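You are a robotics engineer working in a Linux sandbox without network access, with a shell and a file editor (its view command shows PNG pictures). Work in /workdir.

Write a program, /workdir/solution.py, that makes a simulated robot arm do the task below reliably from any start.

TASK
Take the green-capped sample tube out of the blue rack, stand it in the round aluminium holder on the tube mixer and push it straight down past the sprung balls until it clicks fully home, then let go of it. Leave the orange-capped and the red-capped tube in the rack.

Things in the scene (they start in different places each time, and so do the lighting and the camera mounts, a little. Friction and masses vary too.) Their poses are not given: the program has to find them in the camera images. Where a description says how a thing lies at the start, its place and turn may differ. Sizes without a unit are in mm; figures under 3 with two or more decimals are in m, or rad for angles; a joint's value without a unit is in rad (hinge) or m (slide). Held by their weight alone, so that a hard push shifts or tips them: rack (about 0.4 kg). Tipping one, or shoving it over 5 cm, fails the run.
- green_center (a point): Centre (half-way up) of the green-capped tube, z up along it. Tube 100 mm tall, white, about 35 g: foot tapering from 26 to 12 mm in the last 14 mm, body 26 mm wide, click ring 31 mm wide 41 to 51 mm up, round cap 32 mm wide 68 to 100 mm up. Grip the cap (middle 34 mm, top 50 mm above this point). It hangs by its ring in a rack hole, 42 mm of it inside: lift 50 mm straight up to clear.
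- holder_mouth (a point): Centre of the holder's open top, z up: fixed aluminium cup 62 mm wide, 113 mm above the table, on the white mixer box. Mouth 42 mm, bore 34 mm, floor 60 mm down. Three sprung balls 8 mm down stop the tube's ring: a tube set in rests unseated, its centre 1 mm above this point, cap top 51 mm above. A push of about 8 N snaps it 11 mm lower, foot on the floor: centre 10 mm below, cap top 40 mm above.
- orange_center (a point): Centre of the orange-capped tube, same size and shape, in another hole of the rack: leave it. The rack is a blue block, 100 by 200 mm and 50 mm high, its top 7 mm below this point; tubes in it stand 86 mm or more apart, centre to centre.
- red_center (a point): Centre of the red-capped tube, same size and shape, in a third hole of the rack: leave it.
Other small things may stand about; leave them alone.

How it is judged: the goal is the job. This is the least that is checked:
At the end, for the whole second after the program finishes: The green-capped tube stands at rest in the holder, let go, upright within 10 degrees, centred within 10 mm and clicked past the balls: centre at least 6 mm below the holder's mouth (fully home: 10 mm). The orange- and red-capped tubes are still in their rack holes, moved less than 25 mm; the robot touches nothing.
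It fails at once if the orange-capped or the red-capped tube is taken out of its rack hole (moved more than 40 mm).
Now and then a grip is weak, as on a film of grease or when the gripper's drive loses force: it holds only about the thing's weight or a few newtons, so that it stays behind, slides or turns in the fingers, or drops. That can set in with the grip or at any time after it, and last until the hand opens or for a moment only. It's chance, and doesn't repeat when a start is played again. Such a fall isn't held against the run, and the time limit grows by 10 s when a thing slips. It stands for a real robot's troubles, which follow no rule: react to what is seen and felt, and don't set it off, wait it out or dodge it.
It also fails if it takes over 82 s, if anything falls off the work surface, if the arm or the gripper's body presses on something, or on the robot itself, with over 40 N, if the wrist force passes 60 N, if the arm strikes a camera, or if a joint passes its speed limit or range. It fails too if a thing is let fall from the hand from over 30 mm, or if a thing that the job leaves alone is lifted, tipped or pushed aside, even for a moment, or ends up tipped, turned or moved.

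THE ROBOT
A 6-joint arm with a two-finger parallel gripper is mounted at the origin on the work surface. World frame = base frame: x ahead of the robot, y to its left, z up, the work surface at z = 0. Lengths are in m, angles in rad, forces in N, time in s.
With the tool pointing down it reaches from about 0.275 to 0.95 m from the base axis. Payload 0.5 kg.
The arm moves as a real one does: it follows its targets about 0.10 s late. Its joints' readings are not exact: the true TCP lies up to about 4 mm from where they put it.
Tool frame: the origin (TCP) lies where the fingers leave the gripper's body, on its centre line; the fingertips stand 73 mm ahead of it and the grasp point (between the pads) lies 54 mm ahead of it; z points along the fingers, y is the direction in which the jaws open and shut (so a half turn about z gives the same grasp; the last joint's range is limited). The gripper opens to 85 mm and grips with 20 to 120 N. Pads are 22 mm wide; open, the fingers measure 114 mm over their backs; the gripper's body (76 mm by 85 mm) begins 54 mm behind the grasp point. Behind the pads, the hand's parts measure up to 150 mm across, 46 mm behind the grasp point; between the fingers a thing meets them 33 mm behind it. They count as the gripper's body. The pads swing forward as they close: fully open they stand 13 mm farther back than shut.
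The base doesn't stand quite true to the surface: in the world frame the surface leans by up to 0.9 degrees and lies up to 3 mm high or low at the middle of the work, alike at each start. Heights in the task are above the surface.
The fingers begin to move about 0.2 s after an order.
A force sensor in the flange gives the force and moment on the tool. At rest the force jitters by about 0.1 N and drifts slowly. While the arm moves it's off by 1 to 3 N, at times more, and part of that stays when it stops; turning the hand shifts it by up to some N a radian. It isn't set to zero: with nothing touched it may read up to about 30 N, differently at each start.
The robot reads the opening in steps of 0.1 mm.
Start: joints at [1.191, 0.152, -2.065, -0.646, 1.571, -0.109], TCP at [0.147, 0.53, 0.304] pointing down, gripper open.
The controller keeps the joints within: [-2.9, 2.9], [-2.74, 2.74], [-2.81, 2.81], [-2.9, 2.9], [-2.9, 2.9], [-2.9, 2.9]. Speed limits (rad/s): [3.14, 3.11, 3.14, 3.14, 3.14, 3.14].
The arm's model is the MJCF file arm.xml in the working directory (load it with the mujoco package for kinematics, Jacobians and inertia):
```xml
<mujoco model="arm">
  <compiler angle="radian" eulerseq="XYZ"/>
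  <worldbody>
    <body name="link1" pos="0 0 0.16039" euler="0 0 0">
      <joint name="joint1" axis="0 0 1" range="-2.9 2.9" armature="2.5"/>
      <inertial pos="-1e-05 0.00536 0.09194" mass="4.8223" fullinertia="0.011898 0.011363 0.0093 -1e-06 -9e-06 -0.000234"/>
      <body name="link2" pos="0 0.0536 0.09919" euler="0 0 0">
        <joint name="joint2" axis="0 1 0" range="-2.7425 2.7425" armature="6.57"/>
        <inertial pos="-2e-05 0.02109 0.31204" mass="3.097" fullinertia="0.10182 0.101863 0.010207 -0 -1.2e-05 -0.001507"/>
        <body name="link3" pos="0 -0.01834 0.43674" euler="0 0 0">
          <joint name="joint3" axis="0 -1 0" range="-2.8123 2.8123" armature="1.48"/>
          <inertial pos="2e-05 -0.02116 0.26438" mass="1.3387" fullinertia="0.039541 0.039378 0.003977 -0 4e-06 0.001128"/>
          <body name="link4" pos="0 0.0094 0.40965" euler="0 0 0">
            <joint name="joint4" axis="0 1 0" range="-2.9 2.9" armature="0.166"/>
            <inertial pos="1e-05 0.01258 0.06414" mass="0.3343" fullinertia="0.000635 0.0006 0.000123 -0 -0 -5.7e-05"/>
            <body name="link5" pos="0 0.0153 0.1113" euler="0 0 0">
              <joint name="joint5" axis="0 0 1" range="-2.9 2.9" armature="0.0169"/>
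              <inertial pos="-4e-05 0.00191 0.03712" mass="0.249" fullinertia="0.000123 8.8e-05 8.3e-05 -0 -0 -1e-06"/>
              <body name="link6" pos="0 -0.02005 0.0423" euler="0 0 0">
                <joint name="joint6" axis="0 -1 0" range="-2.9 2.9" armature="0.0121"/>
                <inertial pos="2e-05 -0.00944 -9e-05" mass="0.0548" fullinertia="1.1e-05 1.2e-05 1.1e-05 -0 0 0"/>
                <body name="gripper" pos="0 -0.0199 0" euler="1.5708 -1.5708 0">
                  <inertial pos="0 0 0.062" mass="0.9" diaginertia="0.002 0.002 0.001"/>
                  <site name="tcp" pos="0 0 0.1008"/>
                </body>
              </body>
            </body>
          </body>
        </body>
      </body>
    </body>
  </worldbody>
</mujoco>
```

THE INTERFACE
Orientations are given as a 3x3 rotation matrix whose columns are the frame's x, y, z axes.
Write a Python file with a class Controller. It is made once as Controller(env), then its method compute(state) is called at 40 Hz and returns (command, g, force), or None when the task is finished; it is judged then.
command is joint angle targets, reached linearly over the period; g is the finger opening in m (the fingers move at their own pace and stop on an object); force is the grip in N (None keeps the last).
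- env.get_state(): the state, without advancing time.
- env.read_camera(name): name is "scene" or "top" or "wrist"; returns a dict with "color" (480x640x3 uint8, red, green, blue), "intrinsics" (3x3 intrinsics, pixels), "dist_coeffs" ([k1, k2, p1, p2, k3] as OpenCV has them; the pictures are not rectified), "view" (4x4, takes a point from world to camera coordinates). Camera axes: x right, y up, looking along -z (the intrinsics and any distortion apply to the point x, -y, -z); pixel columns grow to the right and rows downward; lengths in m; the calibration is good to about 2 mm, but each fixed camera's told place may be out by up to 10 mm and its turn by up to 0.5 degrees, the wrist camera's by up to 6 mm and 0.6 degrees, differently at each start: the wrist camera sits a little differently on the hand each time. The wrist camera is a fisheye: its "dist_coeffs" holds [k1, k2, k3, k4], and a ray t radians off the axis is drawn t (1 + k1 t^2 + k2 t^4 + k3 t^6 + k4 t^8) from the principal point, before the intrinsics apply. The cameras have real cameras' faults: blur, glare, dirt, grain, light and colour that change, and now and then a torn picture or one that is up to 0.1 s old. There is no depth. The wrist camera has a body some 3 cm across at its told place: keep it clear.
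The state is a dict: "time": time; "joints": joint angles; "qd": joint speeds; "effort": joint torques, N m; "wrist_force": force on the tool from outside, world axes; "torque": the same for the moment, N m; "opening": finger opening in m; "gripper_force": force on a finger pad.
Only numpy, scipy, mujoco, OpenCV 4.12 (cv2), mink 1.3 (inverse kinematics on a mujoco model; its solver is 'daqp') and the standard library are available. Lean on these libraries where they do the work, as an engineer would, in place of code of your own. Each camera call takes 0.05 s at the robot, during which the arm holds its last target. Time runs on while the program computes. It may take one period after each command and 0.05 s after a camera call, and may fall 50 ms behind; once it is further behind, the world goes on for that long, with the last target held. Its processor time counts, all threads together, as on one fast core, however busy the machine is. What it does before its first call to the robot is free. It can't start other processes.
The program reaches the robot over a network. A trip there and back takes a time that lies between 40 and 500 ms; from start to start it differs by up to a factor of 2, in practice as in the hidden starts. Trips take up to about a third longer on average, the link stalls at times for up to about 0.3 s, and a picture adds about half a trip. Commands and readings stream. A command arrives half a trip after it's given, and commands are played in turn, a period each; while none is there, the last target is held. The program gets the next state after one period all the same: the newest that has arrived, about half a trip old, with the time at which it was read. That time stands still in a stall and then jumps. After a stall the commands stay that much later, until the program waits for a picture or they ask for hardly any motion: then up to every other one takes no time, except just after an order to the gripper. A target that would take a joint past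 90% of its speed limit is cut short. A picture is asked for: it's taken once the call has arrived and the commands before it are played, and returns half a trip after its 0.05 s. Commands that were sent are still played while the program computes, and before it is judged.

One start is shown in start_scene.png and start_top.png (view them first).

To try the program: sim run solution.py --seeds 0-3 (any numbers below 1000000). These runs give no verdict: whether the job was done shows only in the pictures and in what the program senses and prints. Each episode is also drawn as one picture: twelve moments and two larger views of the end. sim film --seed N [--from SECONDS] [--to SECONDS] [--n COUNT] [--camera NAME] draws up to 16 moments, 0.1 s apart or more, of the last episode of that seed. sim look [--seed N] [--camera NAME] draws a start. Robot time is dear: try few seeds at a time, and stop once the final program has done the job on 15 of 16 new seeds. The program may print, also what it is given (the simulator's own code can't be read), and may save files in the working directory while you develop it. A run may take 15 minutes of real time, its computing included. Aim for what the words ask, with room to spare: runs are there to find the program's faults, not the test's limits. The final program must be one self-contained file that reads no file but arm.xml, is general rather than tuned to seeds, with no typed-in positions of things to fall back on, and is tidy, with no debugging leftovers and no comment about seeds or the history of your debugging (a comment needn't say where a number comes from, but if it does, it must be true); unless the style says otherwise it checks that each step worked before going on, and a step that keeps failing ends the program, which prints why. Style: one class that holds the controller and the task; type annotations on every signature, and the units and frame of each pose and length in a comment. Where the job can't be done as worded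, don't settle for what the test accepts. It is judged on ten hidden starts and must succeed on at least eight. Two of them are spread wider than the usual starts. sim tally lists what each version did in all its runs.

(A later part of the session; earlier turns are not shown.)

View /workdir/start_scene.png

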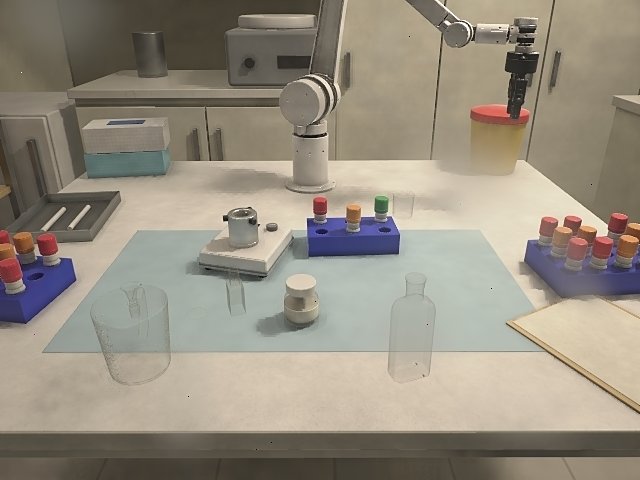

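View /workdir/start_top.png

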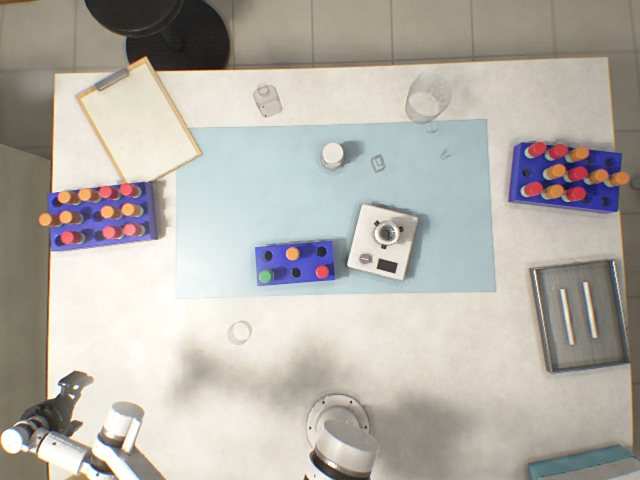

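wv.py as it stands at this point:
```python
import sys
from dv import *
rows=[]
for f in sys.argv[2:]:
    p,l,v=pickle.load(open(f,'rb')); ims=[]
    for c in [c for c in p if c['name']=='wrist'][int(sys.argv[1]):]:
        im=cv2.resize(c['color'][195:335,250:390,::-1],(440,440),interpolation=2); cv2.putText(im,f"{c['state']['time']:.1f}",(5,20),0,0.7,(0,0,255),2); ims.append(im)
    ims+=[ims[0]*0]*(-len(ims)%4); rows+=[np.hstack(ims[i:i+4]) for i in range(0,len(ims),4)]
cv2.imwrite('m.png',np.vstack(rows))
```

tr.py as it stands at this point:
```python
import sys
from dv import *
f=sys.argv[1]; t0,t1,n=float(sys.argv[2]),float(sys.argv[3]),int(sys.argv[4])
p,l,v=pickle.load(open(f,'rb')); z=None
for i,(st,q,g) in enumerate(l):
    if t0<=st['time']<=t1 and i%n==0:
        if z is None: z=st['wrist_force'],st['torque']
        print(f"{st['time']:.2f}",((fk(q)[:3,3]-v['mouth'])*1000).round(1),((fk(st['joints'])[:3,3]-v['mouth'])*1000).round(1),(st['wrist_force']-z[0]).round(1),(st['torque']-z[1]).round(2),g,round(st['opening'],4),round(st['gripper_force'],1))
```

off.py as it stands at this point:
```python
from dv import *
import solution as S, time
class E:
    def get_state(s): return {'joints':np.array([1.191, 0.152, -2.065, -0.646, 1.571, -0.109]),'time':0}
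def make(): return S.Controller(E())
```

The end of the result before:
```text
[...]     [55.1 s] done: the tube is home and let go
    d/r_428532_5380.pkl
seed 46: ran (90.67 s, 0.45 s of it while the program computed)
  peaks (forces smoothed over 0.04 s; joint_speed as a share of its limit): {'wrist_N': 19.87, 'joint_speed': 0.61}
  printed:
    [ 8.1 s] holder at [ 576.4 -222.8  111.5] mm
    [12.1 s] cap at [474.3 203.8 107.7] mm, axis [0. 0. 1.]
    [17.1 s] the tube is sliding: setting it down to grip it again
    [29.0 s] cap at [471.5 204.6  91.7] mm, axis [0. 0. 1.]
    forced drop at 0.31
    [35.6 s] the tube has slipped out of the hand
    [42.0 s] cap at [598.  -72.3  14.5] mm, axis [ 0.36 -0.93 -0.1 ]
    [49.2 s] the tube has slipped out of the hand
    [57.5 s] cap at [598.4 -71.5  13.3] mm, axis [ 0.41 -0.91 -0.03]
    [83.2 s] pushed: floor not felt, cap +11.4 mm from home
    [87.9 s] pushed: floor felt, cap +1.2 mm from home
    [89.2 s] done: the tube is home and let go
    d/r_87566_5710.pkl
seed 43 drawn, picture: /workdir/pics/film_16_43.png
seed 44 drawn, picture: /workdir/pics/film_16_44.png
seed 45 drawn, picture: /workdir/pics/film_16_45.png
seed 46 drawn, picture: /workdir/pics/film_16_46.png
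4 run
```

```bash
cd /workdir; sim film --seed 43 --from 37.5 --to 40.3 --n 8; sim film --seed 46 --from 42 --to 80 --n 16
```

View /workdir/pics/film_16_43.png

View /workdir/pics/film_16_45.png

```text
picture: /workdir/pics/part_0_43.png
picture: /workdir/pics/part_1_46.png
```

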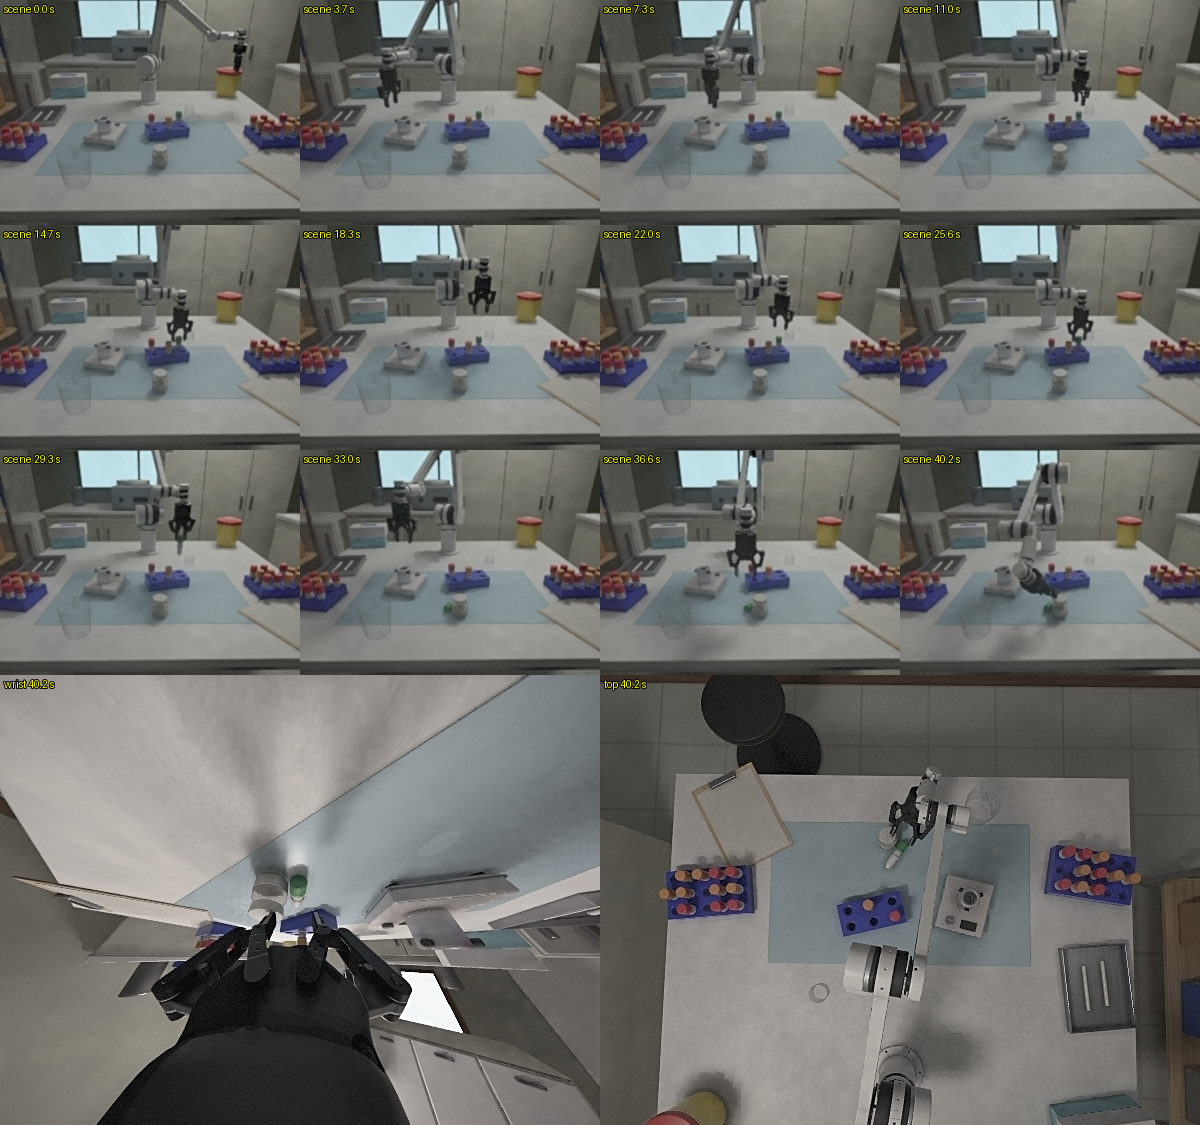

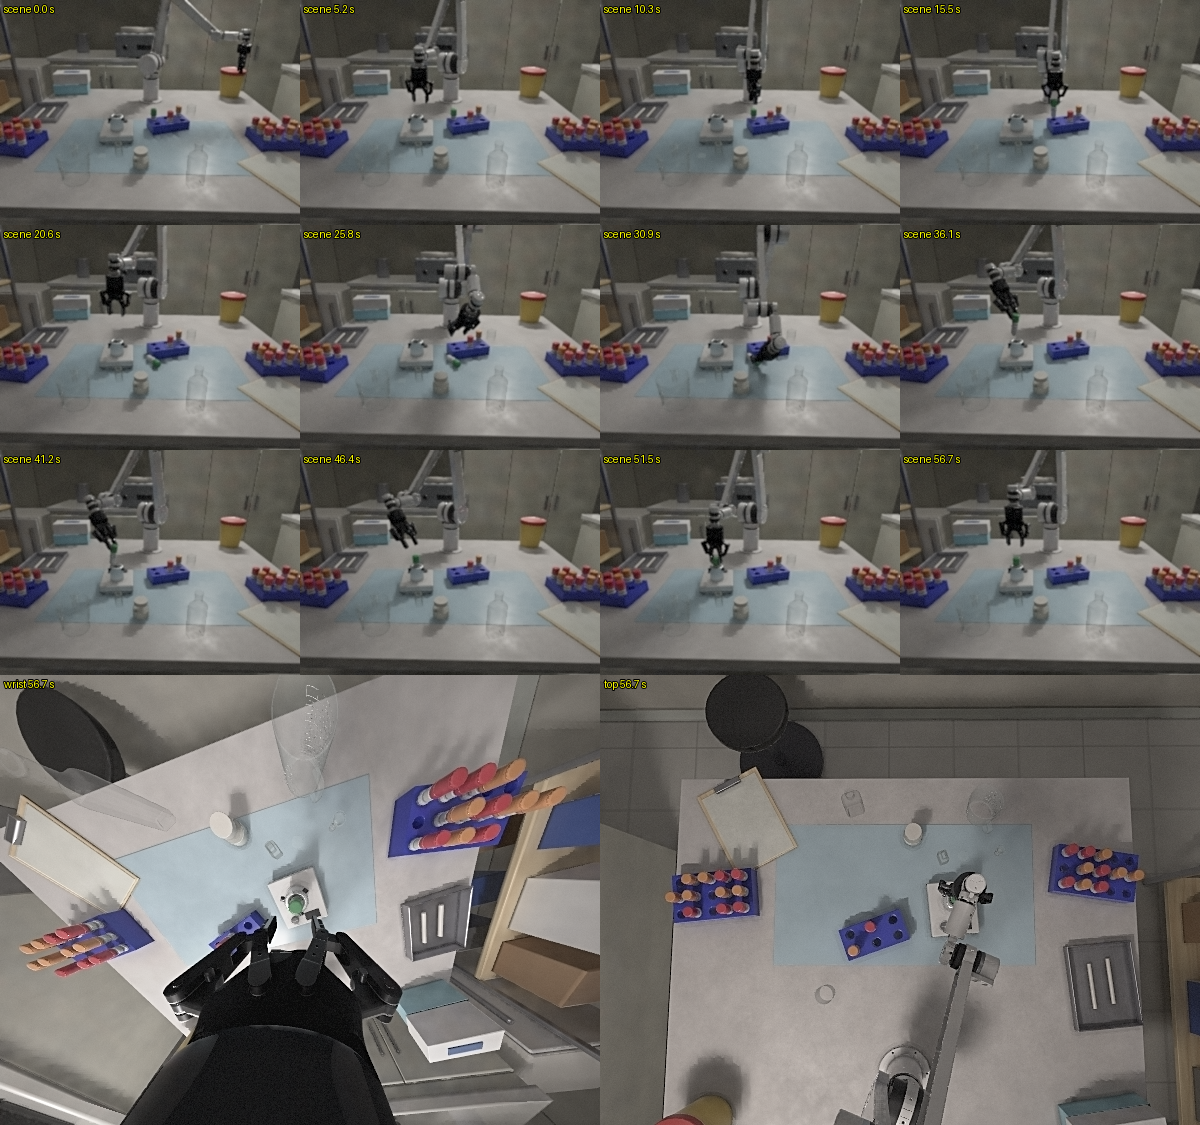

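```bash
cd /workdir; python wv.py 3 d/r_87566_5710.pkl; python tr.py d/r_87566_5710.pkl 44 80 24 | cut -c1-150; cat > st.py <<'E'
from off import *
c=make(); rows=[]
for f,t in (('d/r_534768_5020.pkl',26.1),('d/r_428532_5380.pkl',24.5),('d/r_87566_5710.pkl',42.0)):
    p,l,v=pickle.load(open(f,'rb')); W=[c.corrected(q,v['camera_error']) for q in p if q['name']=='wrist' and q['state']['time']<t+0.1][-2:]
    table=v['mouth'][2]-0.113
    a,b=c.eye(W[0]),c.eye(W[1]); u=(b-a)*[1,1,0]; B=np.linalg.norm(u); u/=B; w=np.cross(S.UP,u); H=a[2]-table
    k=np.arange(-160,161)*0.002; ctr=(a+b)/2; ctr[2]=table-0.01; H+=0.01
    pts=ctr+k[None,:,None]*u+k[:,None,None]*w
    L,R=[np.uint8(c.sample(P,pts)) for P in W]
    t0=time.time()
    D=cv2.StereoSGBM_create(0,48,5,P1=200,P2=1600,disp12MaxDiff=1,uniquenessRatio=15,speckleWindowSize=60,speckleRange=1,mode=cv2.STEREO_SGBM_MODE_HH).compute(L,R)/16*0.002
    z=H*D/(B+D)-0.01; print(time.time()-t0,B,H)
    vis=cv2.applyColorMap(np.uint8(np.clip(z/0.12,0,1)*255),cv2.COLORMAP_JET); vis[D<0]=0
    rows.append(cv2.resize(np.hstack([L[...,::-1],R[...,::-1],vis]),None,fx=1.7,fy=1.7))
cv2.imwrite('m2.png',np.vstack(rows))
E
python st.py
```

View /workdir/m.png

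View /workdir/m2.png

```text
44.34 [ 33.5 119.4  61.6] [ 35.2 118.6  98.8] [0. 0. 0.] [0. 0. 0.] 0.054 0.0539 0.0
44.94 [ 33.5 119.4  -6.7] [ 33.6 119.3  25.8] [ 0.4  1.2 -0.6] [ 0.   -0.01  0.  ] 0.054 0.0539 0.0
45.37 [ 33.5 119.4 -15.7] [ 33.  119.5 -10.4] [ 0.4  0.5 -0.5] [ 0. -0. -0.] 0.054 0.0539 0.0
46.14 [ 33.5 119.4 -21.2] [ 33.7 119.2 -16. ] [ 0.3 -0.1 -0.5] [0.01 0.   0.  ] 0.054 0.0539 0.0
46.73 [ 33.5 119.4 -28.4] [ 33.6 119.3 -23.5] [ 0.4  0.3 -0.3] [ 0. -0.  0.] 0.054 0.0539 0.0
47.34 [ 33.5 119.4 -36.5] [ 33.5 119.3 -32. ] [0.3 0.1 0.1] [-0.  0.  0.] 0.054 0.0539 0.0
47.94 [ 33.5 119.4 -39.3] [ 33.3 119.4 -39.4] [ 0.1 -0.4 -0.7] [ 0.   -0.    0.01] 0.0 0.0539 0.0
48.53 [ 33.5 119.4 -37.2] [ 33.4 119.4 -39.5] [0.5 0.2 0.8] [0.12 0.06 0.01] 0.0 0.0306 24.6
49.14 [ 33.5 119.4  -2.6] [ 33.6 119.3 -20.3] [-1.  -0.6  2.6] [0.16 0.21 0.07] 0.0 0.022 2.2
49.74 [ 33.5 119.4  -2.6] [ 32.7 119.6  -2.6] [ 0.4  0.6 -1.1] [-0.01  0.    0.  ] 0.054 0.027 0.0
50.34 [ 33.5 119.4  56.1] [ 32.3 119.7  -0.2] [ 0.8 -0.5 -3.2] [-0.05 -0.01  0.01] 0.054 0.0539 0.0
50.94 [ 33.5 119.4 166.2] [ 33.4 119.3 114.1] [ 1.8  0.9 -1.5] [-0.01 -0.    0.  ] 0.054 0.0539 0.0
51.53 [ 33.8 119.7 169.6] [ 33.7 118.4 169. ] [ 0.3 -0.4 -1.6] [-0.02  0.01  0.01] 0.054 0.0539 0.0
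52.14 [ 34.2 119.5 179.8] [ 35.4 117.9 174. ] [-1.7  0.7 -0.3] [ 0.12 -0.   -0.  ] 0.054 0.0539 0.0
52.74 [ 33.5 119.4 188.5] [ 34.9 118.1 188. ] [ 2.3  2.3 -2.5] [0.24 0.07 0.02] 0.054 0.0539 0.0
53.66 [ 33.8 120.3 185.4] [ 33.6 119.4 188.5] [ 3.   1.4 -1.1] [0.24 0.07 0.02] 0.054 0.0539 0.0
54.26 [ 35.1 141.3 120.3] [ 35.6 129.8 159.5] [ 3.4  1.7 -0.6] [0.23 0.09 0.06] 0.054 0.0539 0.0
54.85 [ 33.6 147.8 102. ] [ 33.6 147.8 105.6] [ 3.8 -0.7 -0.8] [0.22 0.11 0.1 ] 0.054 0.0539 0.0
55.78 [ 32.3 146.9 102. ] [ 33.5 147.9 102. ] [ 3.7 -0.8 -1.1] [0.22 0.1  0.1 ] 0.054 0.0539 0.0
56.38 [ 25.4 142.4 102. ] [ 29.5 148.2  98.1] [ 3.8  1.6 -2. ] [0.22 0.08 0.07] 0.054 0.0539 0.0
56.98 [ 24.6 141.8 102. ] [ 25.1 144.5  98.9] [ 3.2  1.4 -1.7] [0.25 0.07 0.03] 0.054 0.0539 0.0
58.02 [ 28.1 138.1 101.3] [ 24.6 141.5 102. ] [ 2.8  2.1 -0.9] [0.23 0.05 0.02] 0.054 0.0539 0.0
58.62 [ 33.9 127.5 108.6] [ 29.3 133.2 105.2] [ 0.   1.2 -1.3] [ 0.14  0.   -0.01] 0.054 0.0539 0.0
59.22 [ 35.6 120.8 119.5] [ 33.3 122.5 118.7] [0.  0.1 0.2] [ 0.02 -0.03  0.01] 0.054 0.0539 0.0
59.81 [ 35.6 120.8  63.3] [ 37.7 119.9 102.4] [-0.4  0.8 -1.4] [ 0.   -0.03  0.  ] 0.054 0.0539 0.0
60.42 [ 35.6 120.8  -6.2] [ 35.7 120.7  27.6] [ 0.2 -0.1 -0.4] [ 0.   -0.02  0.01] 0.054 0.0539 0.0
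61.02 [ 35.6 120.8 -16.7] [ 35.2 120.8 -11.5] [-0.  -0.4 -1. ] [ 0.01 -0.01  0.01] 0.054 0.0539 0.0
61.62 [ 35.6 120.8 -24.4] [ 35.9 120.6 -20. ] [ 0.4 -0.2 -0.4] [ 0.   -0.02  0.01] 0.054 0.0539 0.0
62.22 [ 35.6 120.8 -33.6] [ 35.6 120.7 -29.1] [ 0.2 -0.  -0.3] [ 0.   -0.02 -0.  ] 0.054 0.0539 0.0
62.82 [ 35.6 120.8 -40.5] [ 35.5 120.7 -38.1] [ 0.4  0.1 -0.6] [ 0.01 -0.02  0.  ] 0.054 0.0539 0.0
63.42 [ 35.6 120.8 -40.5] [ 35.4 120.8 -40.8] [ 0.3  0.1 -0.2] [ 0.   -0.02  0.  ] 0.0 0.0383 0.0
64.02 [ 35.6 120.8 -17. ] [ 34.8 121.  -38. ] [ 0.2 -0.5 -2.1] [-0.06 -0.04  0.01] 0.0 0.0307 24.5
64.62 [ 35.6 120.8   9.5] [ 34.3 121.2  -0.2] [ 0.7 -0.3 -1.3] [-0.04 -0.03  0.  ] 0.0 0.0307 24.6
65.22 [ 35.6 120.8  75.8] [ 35.  121.   30.7] [ 0.8  0.8 -2.3] [-0.05 -0.04  0.  ] 0.0 0.0307 24.6
65.81 [ 35.6 120.8 163.6] [ 35.7 120.7 120.4] [-1.3 -0.1 -1.7] [-0.04 -0.04  0.  ] 0.0 0.0307 24.6
66.42 [ 35.6 120.8 171.7] [ 35.7 120.7 173.4] [-0.1 -0.1 -1.9] [-0.04 -0.03  0.01] 0.0 0.0307 24.6
67.33 [ 33.5 113.3 155. ] [ 35.5 119.4 171.4] [ 0.4  0.2 -1.2] [-0.04 -0.02  0.01] 0.0 0.0307 24.6
67.93 [ 29.1  83.3 118.6] [ 31.4  97.5 133. ] [-0.1 -1.  -2.1] [ 0.23 -0.07  0.  ] 0.0 0.0307 24.6
68.53 [ 22.2  61.  120.4] [ 27.4  69.6 115.5] [-0.3  1.6 -1.7] [ 0.56 -0.05 -0.  ] 0.0 0.0307 24.6
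69.12 [  6.7  58.1 145. ] [ 14.9  56.6 133.7] [ 0.3 -0.5 -2.7] [ 0.8  -0.01 -0.01] 0.0 0.0307 24.6
69.73 [  6.1  58.3 145.8] [  6.3  58.  146. ] [ 0.4  0.4 -3. ] [ 0.87  0.01 -0.01] 0.0 0.0307 24.6
70.65 [  6.6  58.2 127. ] [  6.3  58.2 143.9] [-0.2  0.7 -2.1] [ 0.84  0.01 -0.  ] 0.0 0.0307 24.6
71.24 [  6.8  58.1 114. ] [  6.8  58.2 119.2] [ 0.5  0.3 -2.1] [ 0.88  0.   -0.  ] 0.0 0.0307 24.6
71.84 [  6.8  58.1 105.9] [  6.9  58.1 110.3] [ 0.2  0.1 -1.8] [ 0.88  0.01 -0.  ] 0.0 0.0307 24.6
72.44 [ 6.8 58.1 96.6] [  6.7  58.2 101.3] [ 0.3  0.6 -1.9] [ 0.87 -0.01 -0.  ] 0.0 0.0307 24.6
73.05 [ 6.8 58.1 87.4] [ 6.8 58.  94.2] [-2.3  2.4  1.4] [ 0.66  0.44 -0.47] 0.0 0.0307 24.3
73.65 [ 6.8 58.1 74. ] [ 6.3 58.6 79.7] [-2.2  2.8 -0.9] [ 1.08  0.37 -0.44] 0.0 0.0307 24.5
74.25 [ 6.8 58.1 72.7] [ 6.1 58.6 71.5] [-3.4  2.5 -2.1] [ 1.19  0.54 -0.62] 0.054 0.0307 24.3
74.85 [ 9.  78.9 84.1] [ 7.6 58.3 72.9] [ 0.5  0.4 -1.5] [0.77 0.01 0.02] 0.054 0.0539 0.0
75.45 [ 11.4 101.8 103.5] [11.3 99.3 95.2] [ 0.5  0.  -2.3] [ 0.8   0.01 -0.  ] 0.054 0.0539 0.0
76.05 [ 11.4 101.8 176.6] [ 11.4 101.5 157.8] [ 1.   0.5 -0.9] [ 0.79  0.01 -0.  ] 0.054 0.0539 0.0
76.65 [  2.8  41.5 152.9] [  8.9  83.9 162.2] [ 2.3  1.4 -0.7] [ 0.77 -0.03 -0.01] 0.054 0.0539 0.0
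77.25 [ -0.   0. 165.] [  1.   14.8 155.1] [ 3.6  1.5 -3.2] [0.32 0.03 0.03] 0.054 0.0539 0.0
77.85 [ -0.   0. 131.] [  0.2   0.8 163.9] [ 2.8  1.8 -2. ] [0.25 0.09 0.04] 0.054 0.0539 0.0
78.45 [ 0. -0. 95.] [  0.2  -0.1 117. ] [ 2.9  1.5 -0.1] [0.23 0.07 0.03] 0.054 0.0539 0.0
79.05 [ 0. -0. 95.] [-0.1  0.1 94.4] [ 3.1  1.6 -0.6] [0.22 0.07 0.04] 0.0 0.0539 0.0
79.65 [ 0.  -0.  90.7] [ 0.5 -0.2 94.9] [ 2.9  1.5 -0.5] [0.2  0.1  0.04] 0.0 0.0316 1.7
0.018531322479248047 0.10750302431792895 0.2965124698854668
0.017627954483032227 0.11212553710922105 0.2974898759283756
0.01906108856201172 0.08604954602706685 0.29740217639684824
```

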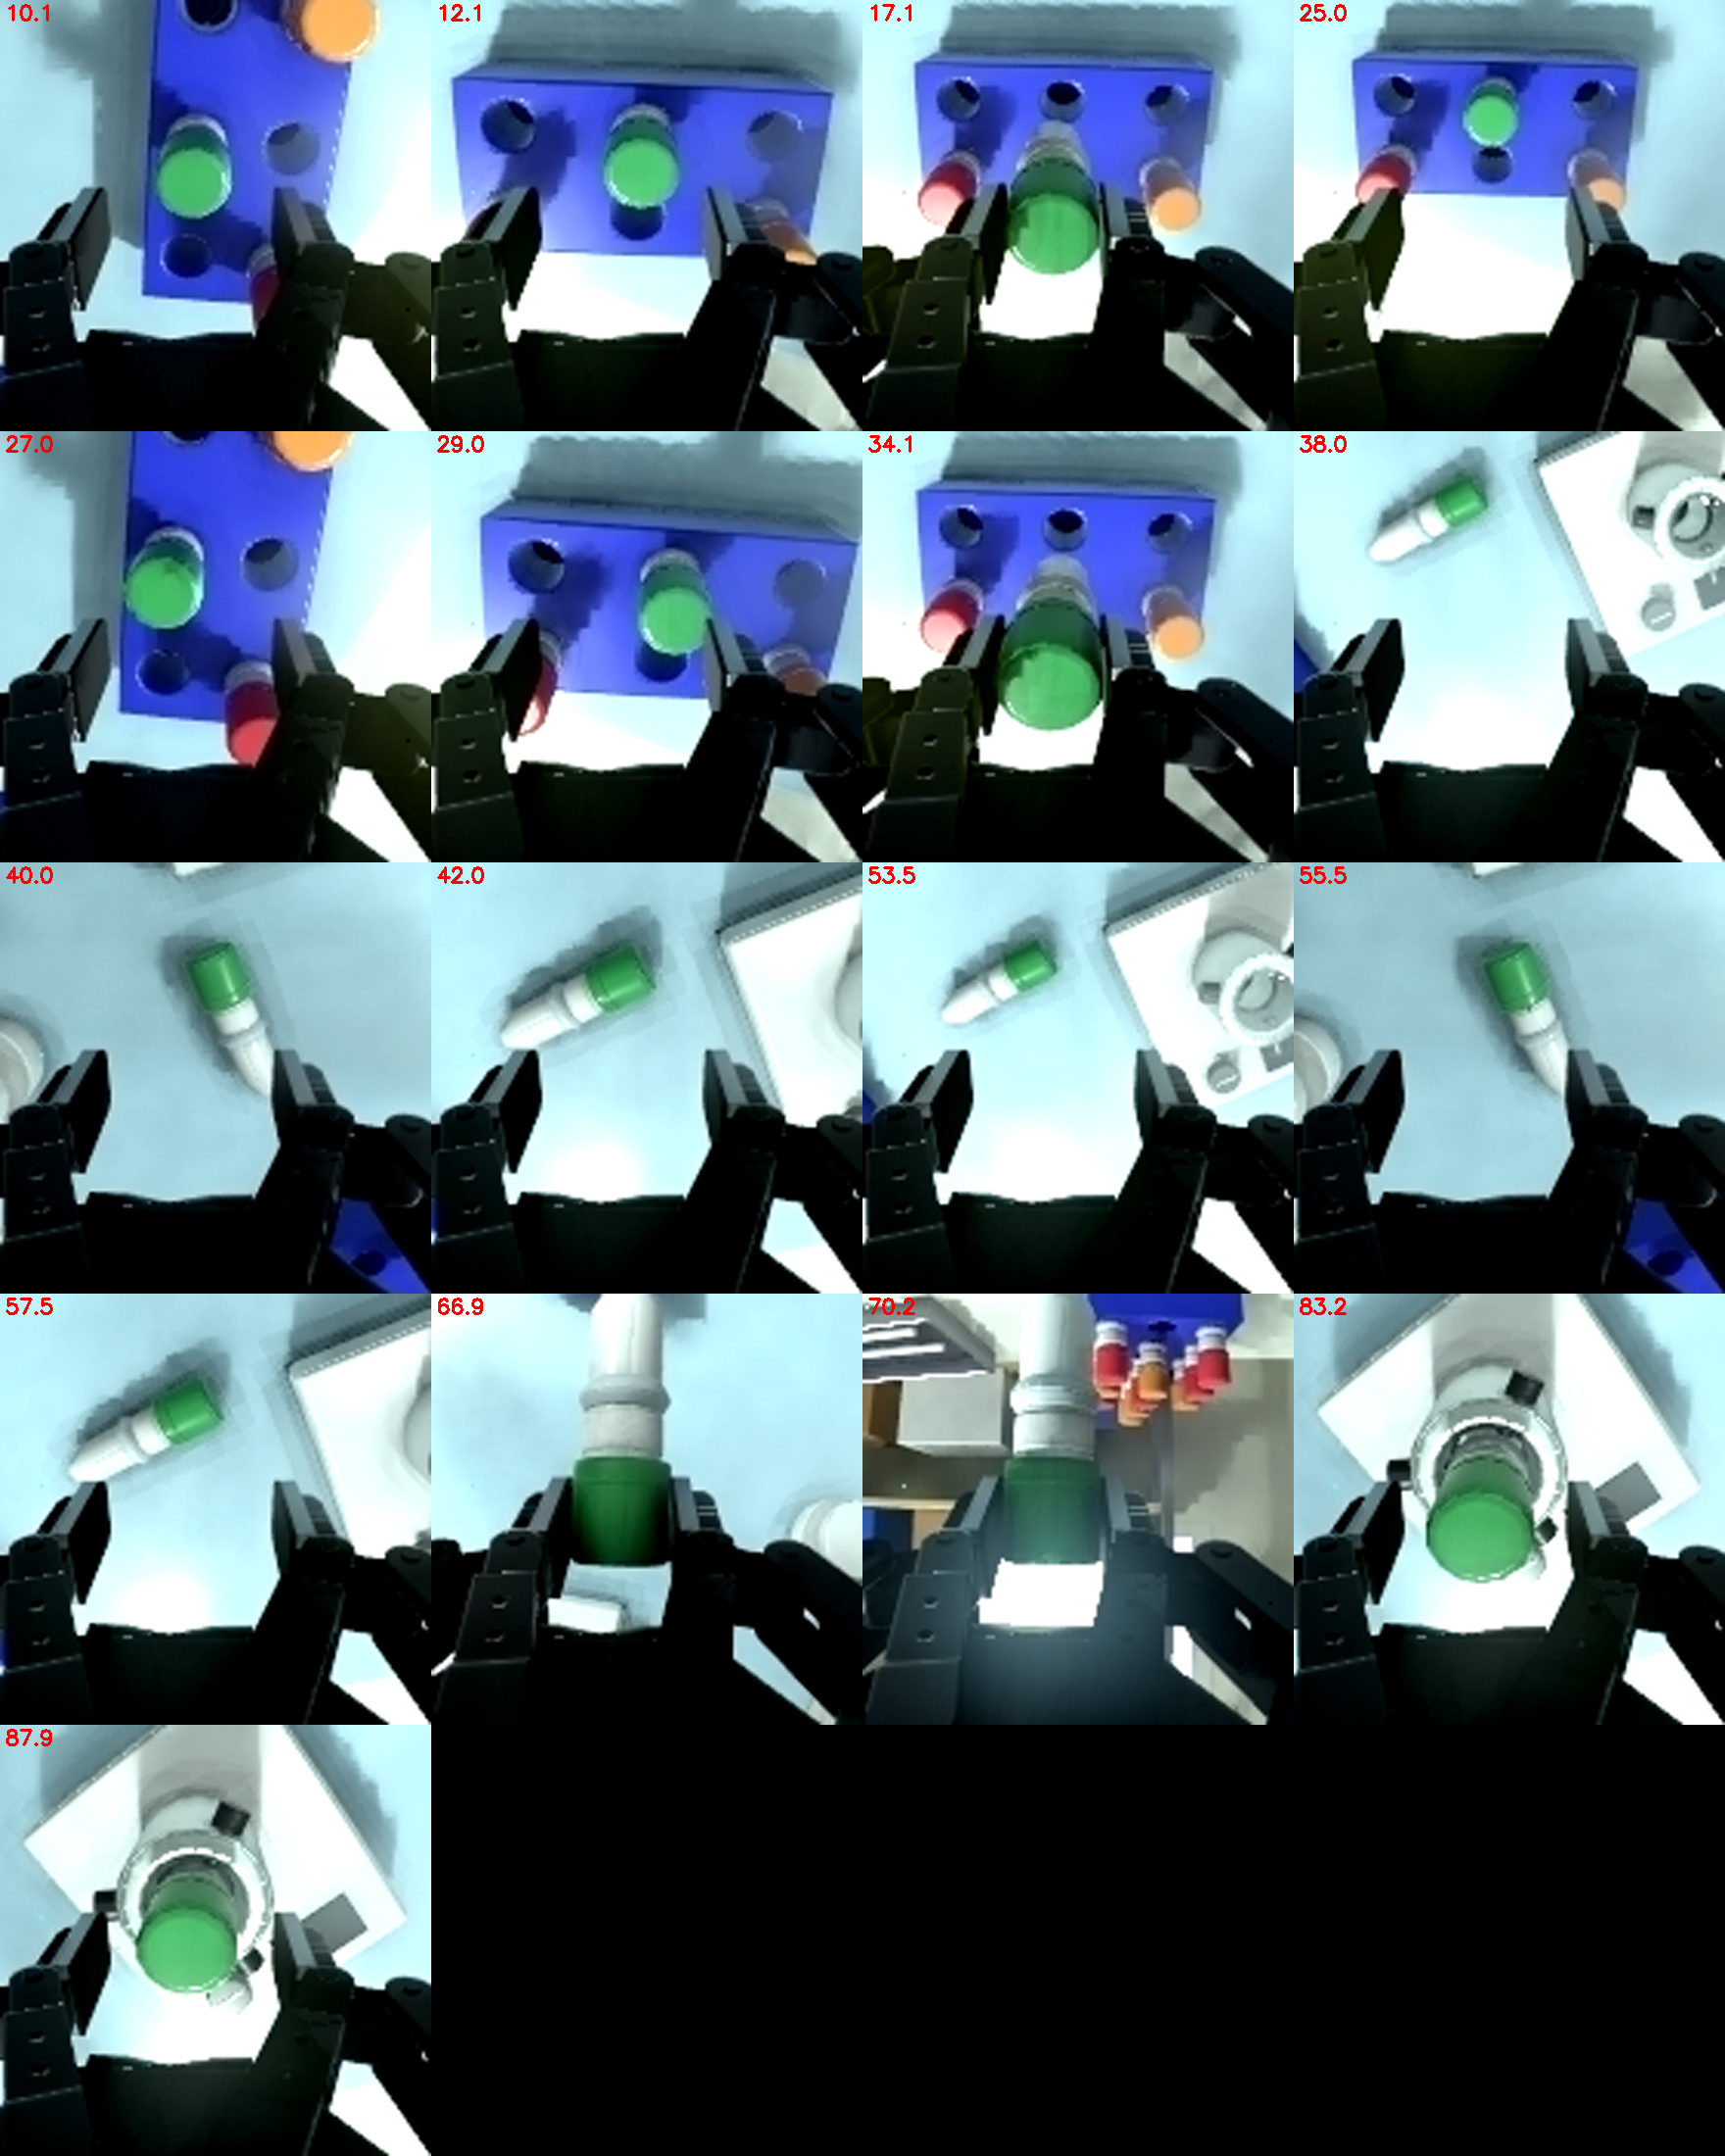

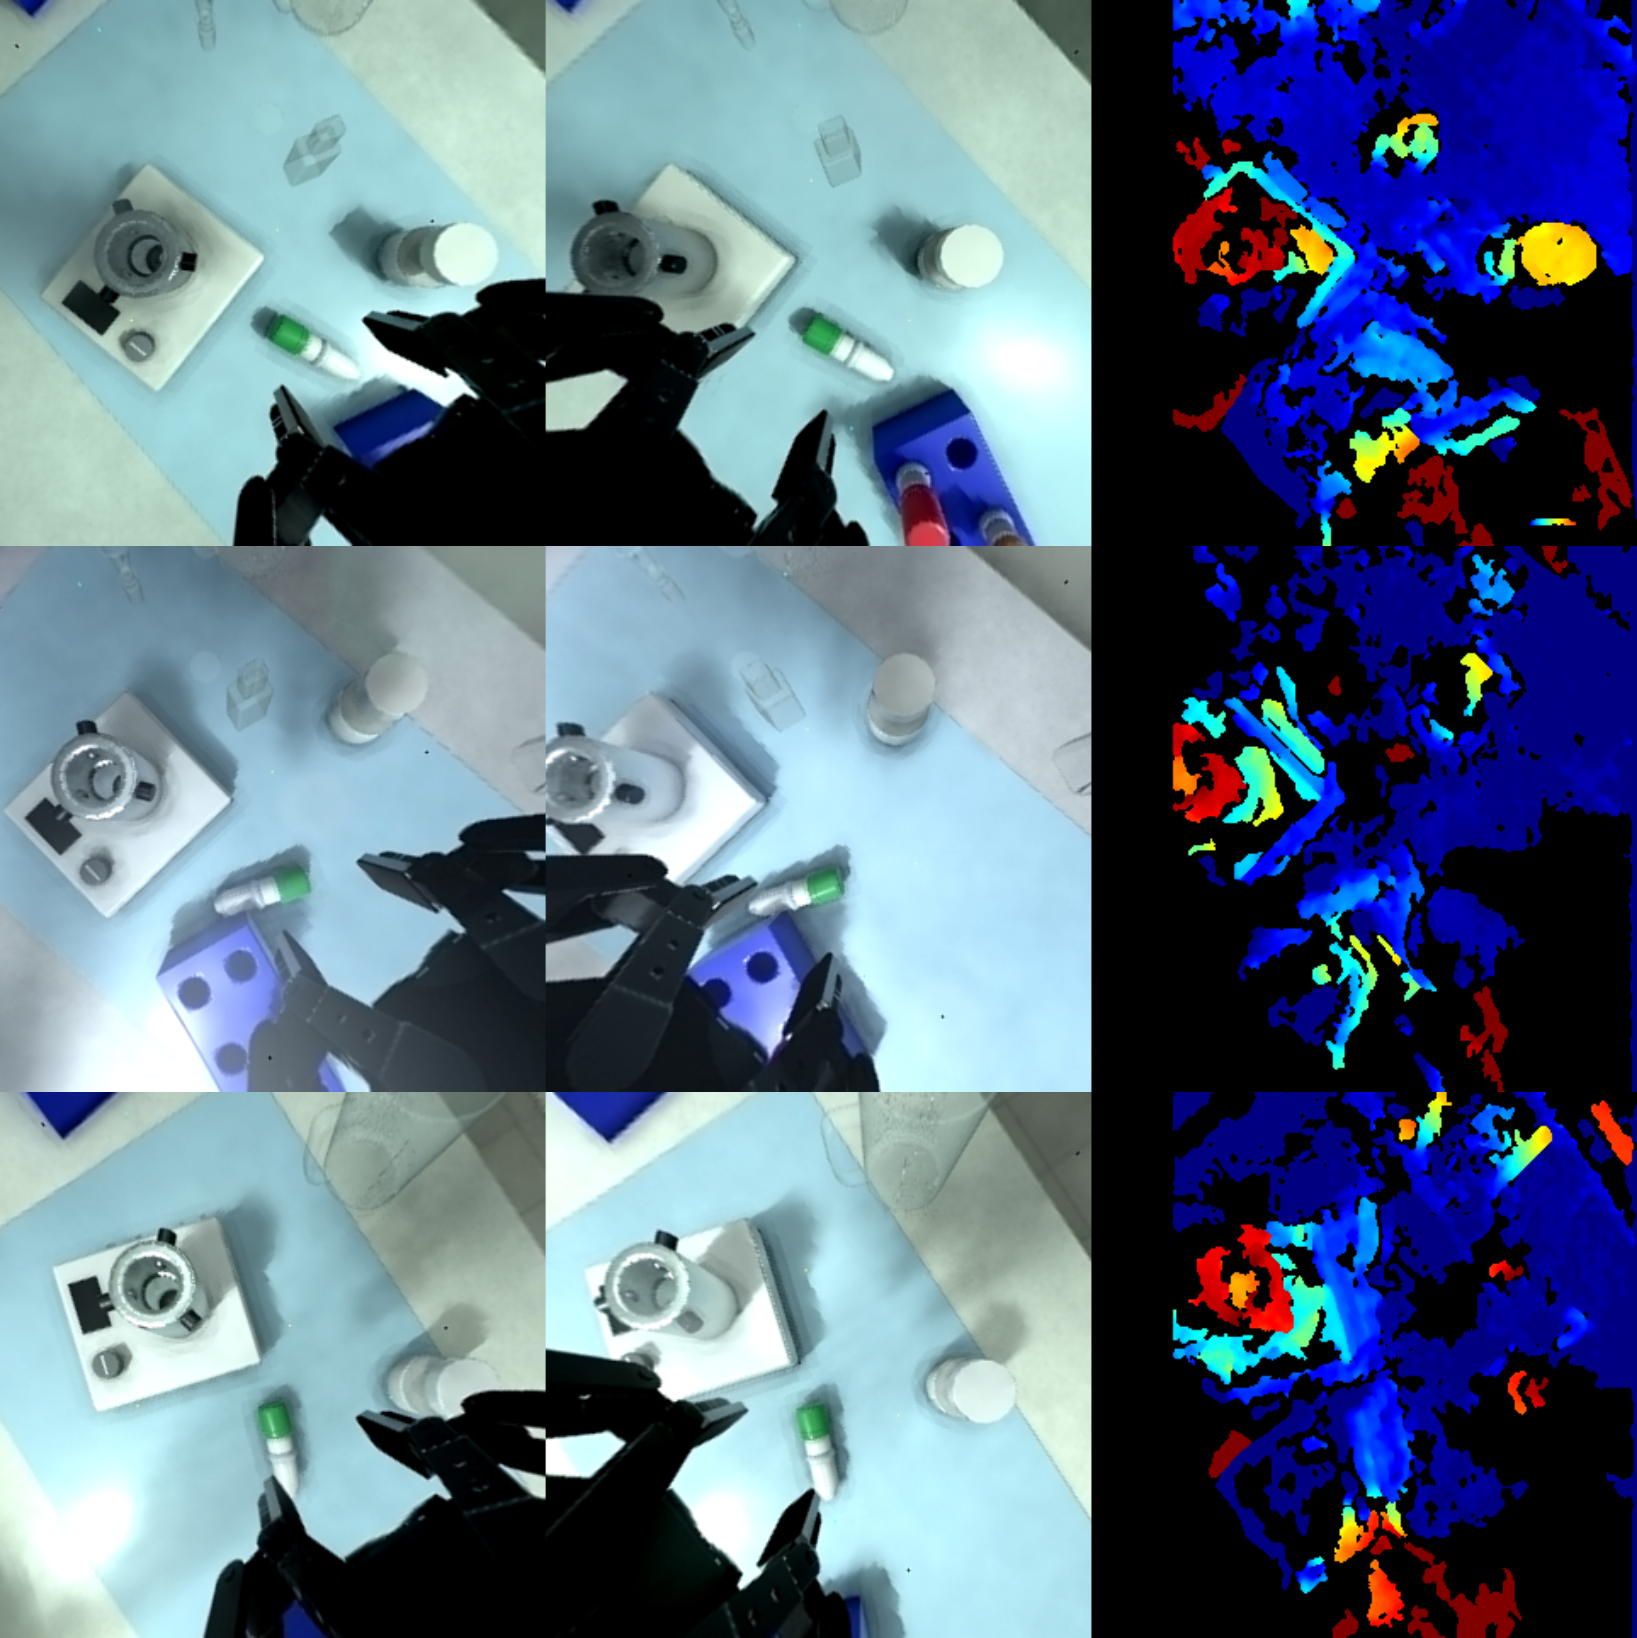

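```bash
cd /workdir; cat > off4.py <<'E'
from off import *
import sys
c=make(); ims=[]; sh=c.grid(np.zeros(3), 0.012, 0.002).reshape(-1, 3)
for f in sorted(glob.glob('d/r_*')):
    p,l,v=pickle.load(open(f,'rb'))
    if '5940' in f: continue
    W=[c.corrected(q,v['camera_error']) for q in p if q['name']=='wrist'][3:5]
    g=c.spot_green(p[0],S.WORK_CENTRE+[0,0,.091],0.48); sp=[(P,c.spot_green(P,g,0.12)) for P in W]
    x,_=c.triangulate(sp,sp[0][1],np.zeros((3,3))); h=v['mouth'][2]-0.022
    out=[]
    for x0 in (x,np.r_[x[:2],h]):
        s=[(P,c.fit_cap(P,x0,S.UP,sh)) for P in W]; y,m=c.triangulate(s,x,np.zeros((3,3))); out+=[round((y[2]-h)*1000,1),round(m,1)]
        for P,z in s:
            o,n=c.outline(P,z,S.UP,0.016,0.015); u=project(P,z); x1,y1=(u-25).astype(int)
            im=cv2.resize(P['color'][y1:y1+50,x1:x1+50,::-1],None,fx=4,fy=4,interpolation=2)
            for q in project(P,o)[::2]: cv2.circle(im,tuple(((q-[x1,y1]+0.5)*4).astype(int).tolist()),1,(0,0,255),-1)
            ims.append(im)
    print(f,round((x[2]-h)*1000,1),out)
ims+=[ims[0]*0]*(-len(ims)%8); cv2.imwrite('m.png',np.vstack([np.hstack(ims[i:i+8]) for i in range(0,len(ims),8)]))
E
python off4.py
```

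View /workdir/m.png

```text
d/r_1799220253.pkl 16.8 [np.float64(2.6), 0.5, np.float64(2.7), 0.5]
d/r_1799220412.pkl 13.5 [np.float64(4.9), 0.1, np.float64(6.3), 0.6]
d/r_1799220963.pkl 13.8 [np.float64(3.3), 1.1, np.float64(-0.6), 0.4]
d/r_1799220965.pkl 16.4 [np.float64(-3.9), 1.8, np.float64(4.4), 0.2]
d/r_1799220967.pkl 17.2 [np.float64(-2.3), 1.4, np.float64(5.4), 0.4]
d/r_428532_5380.pkl 15.7 [np.float64(5.5), 2.1, np.float64(3.6), 1.9]
d/r_534768_5020.pkl 19.1 [np.float64(6.0), 0.4, np.float64(5.5), 0.5]
d/r_87566_5710.pkl 15.9 [np.float64(18.2), 1.3, np.float64(2.7), 0.6]
```

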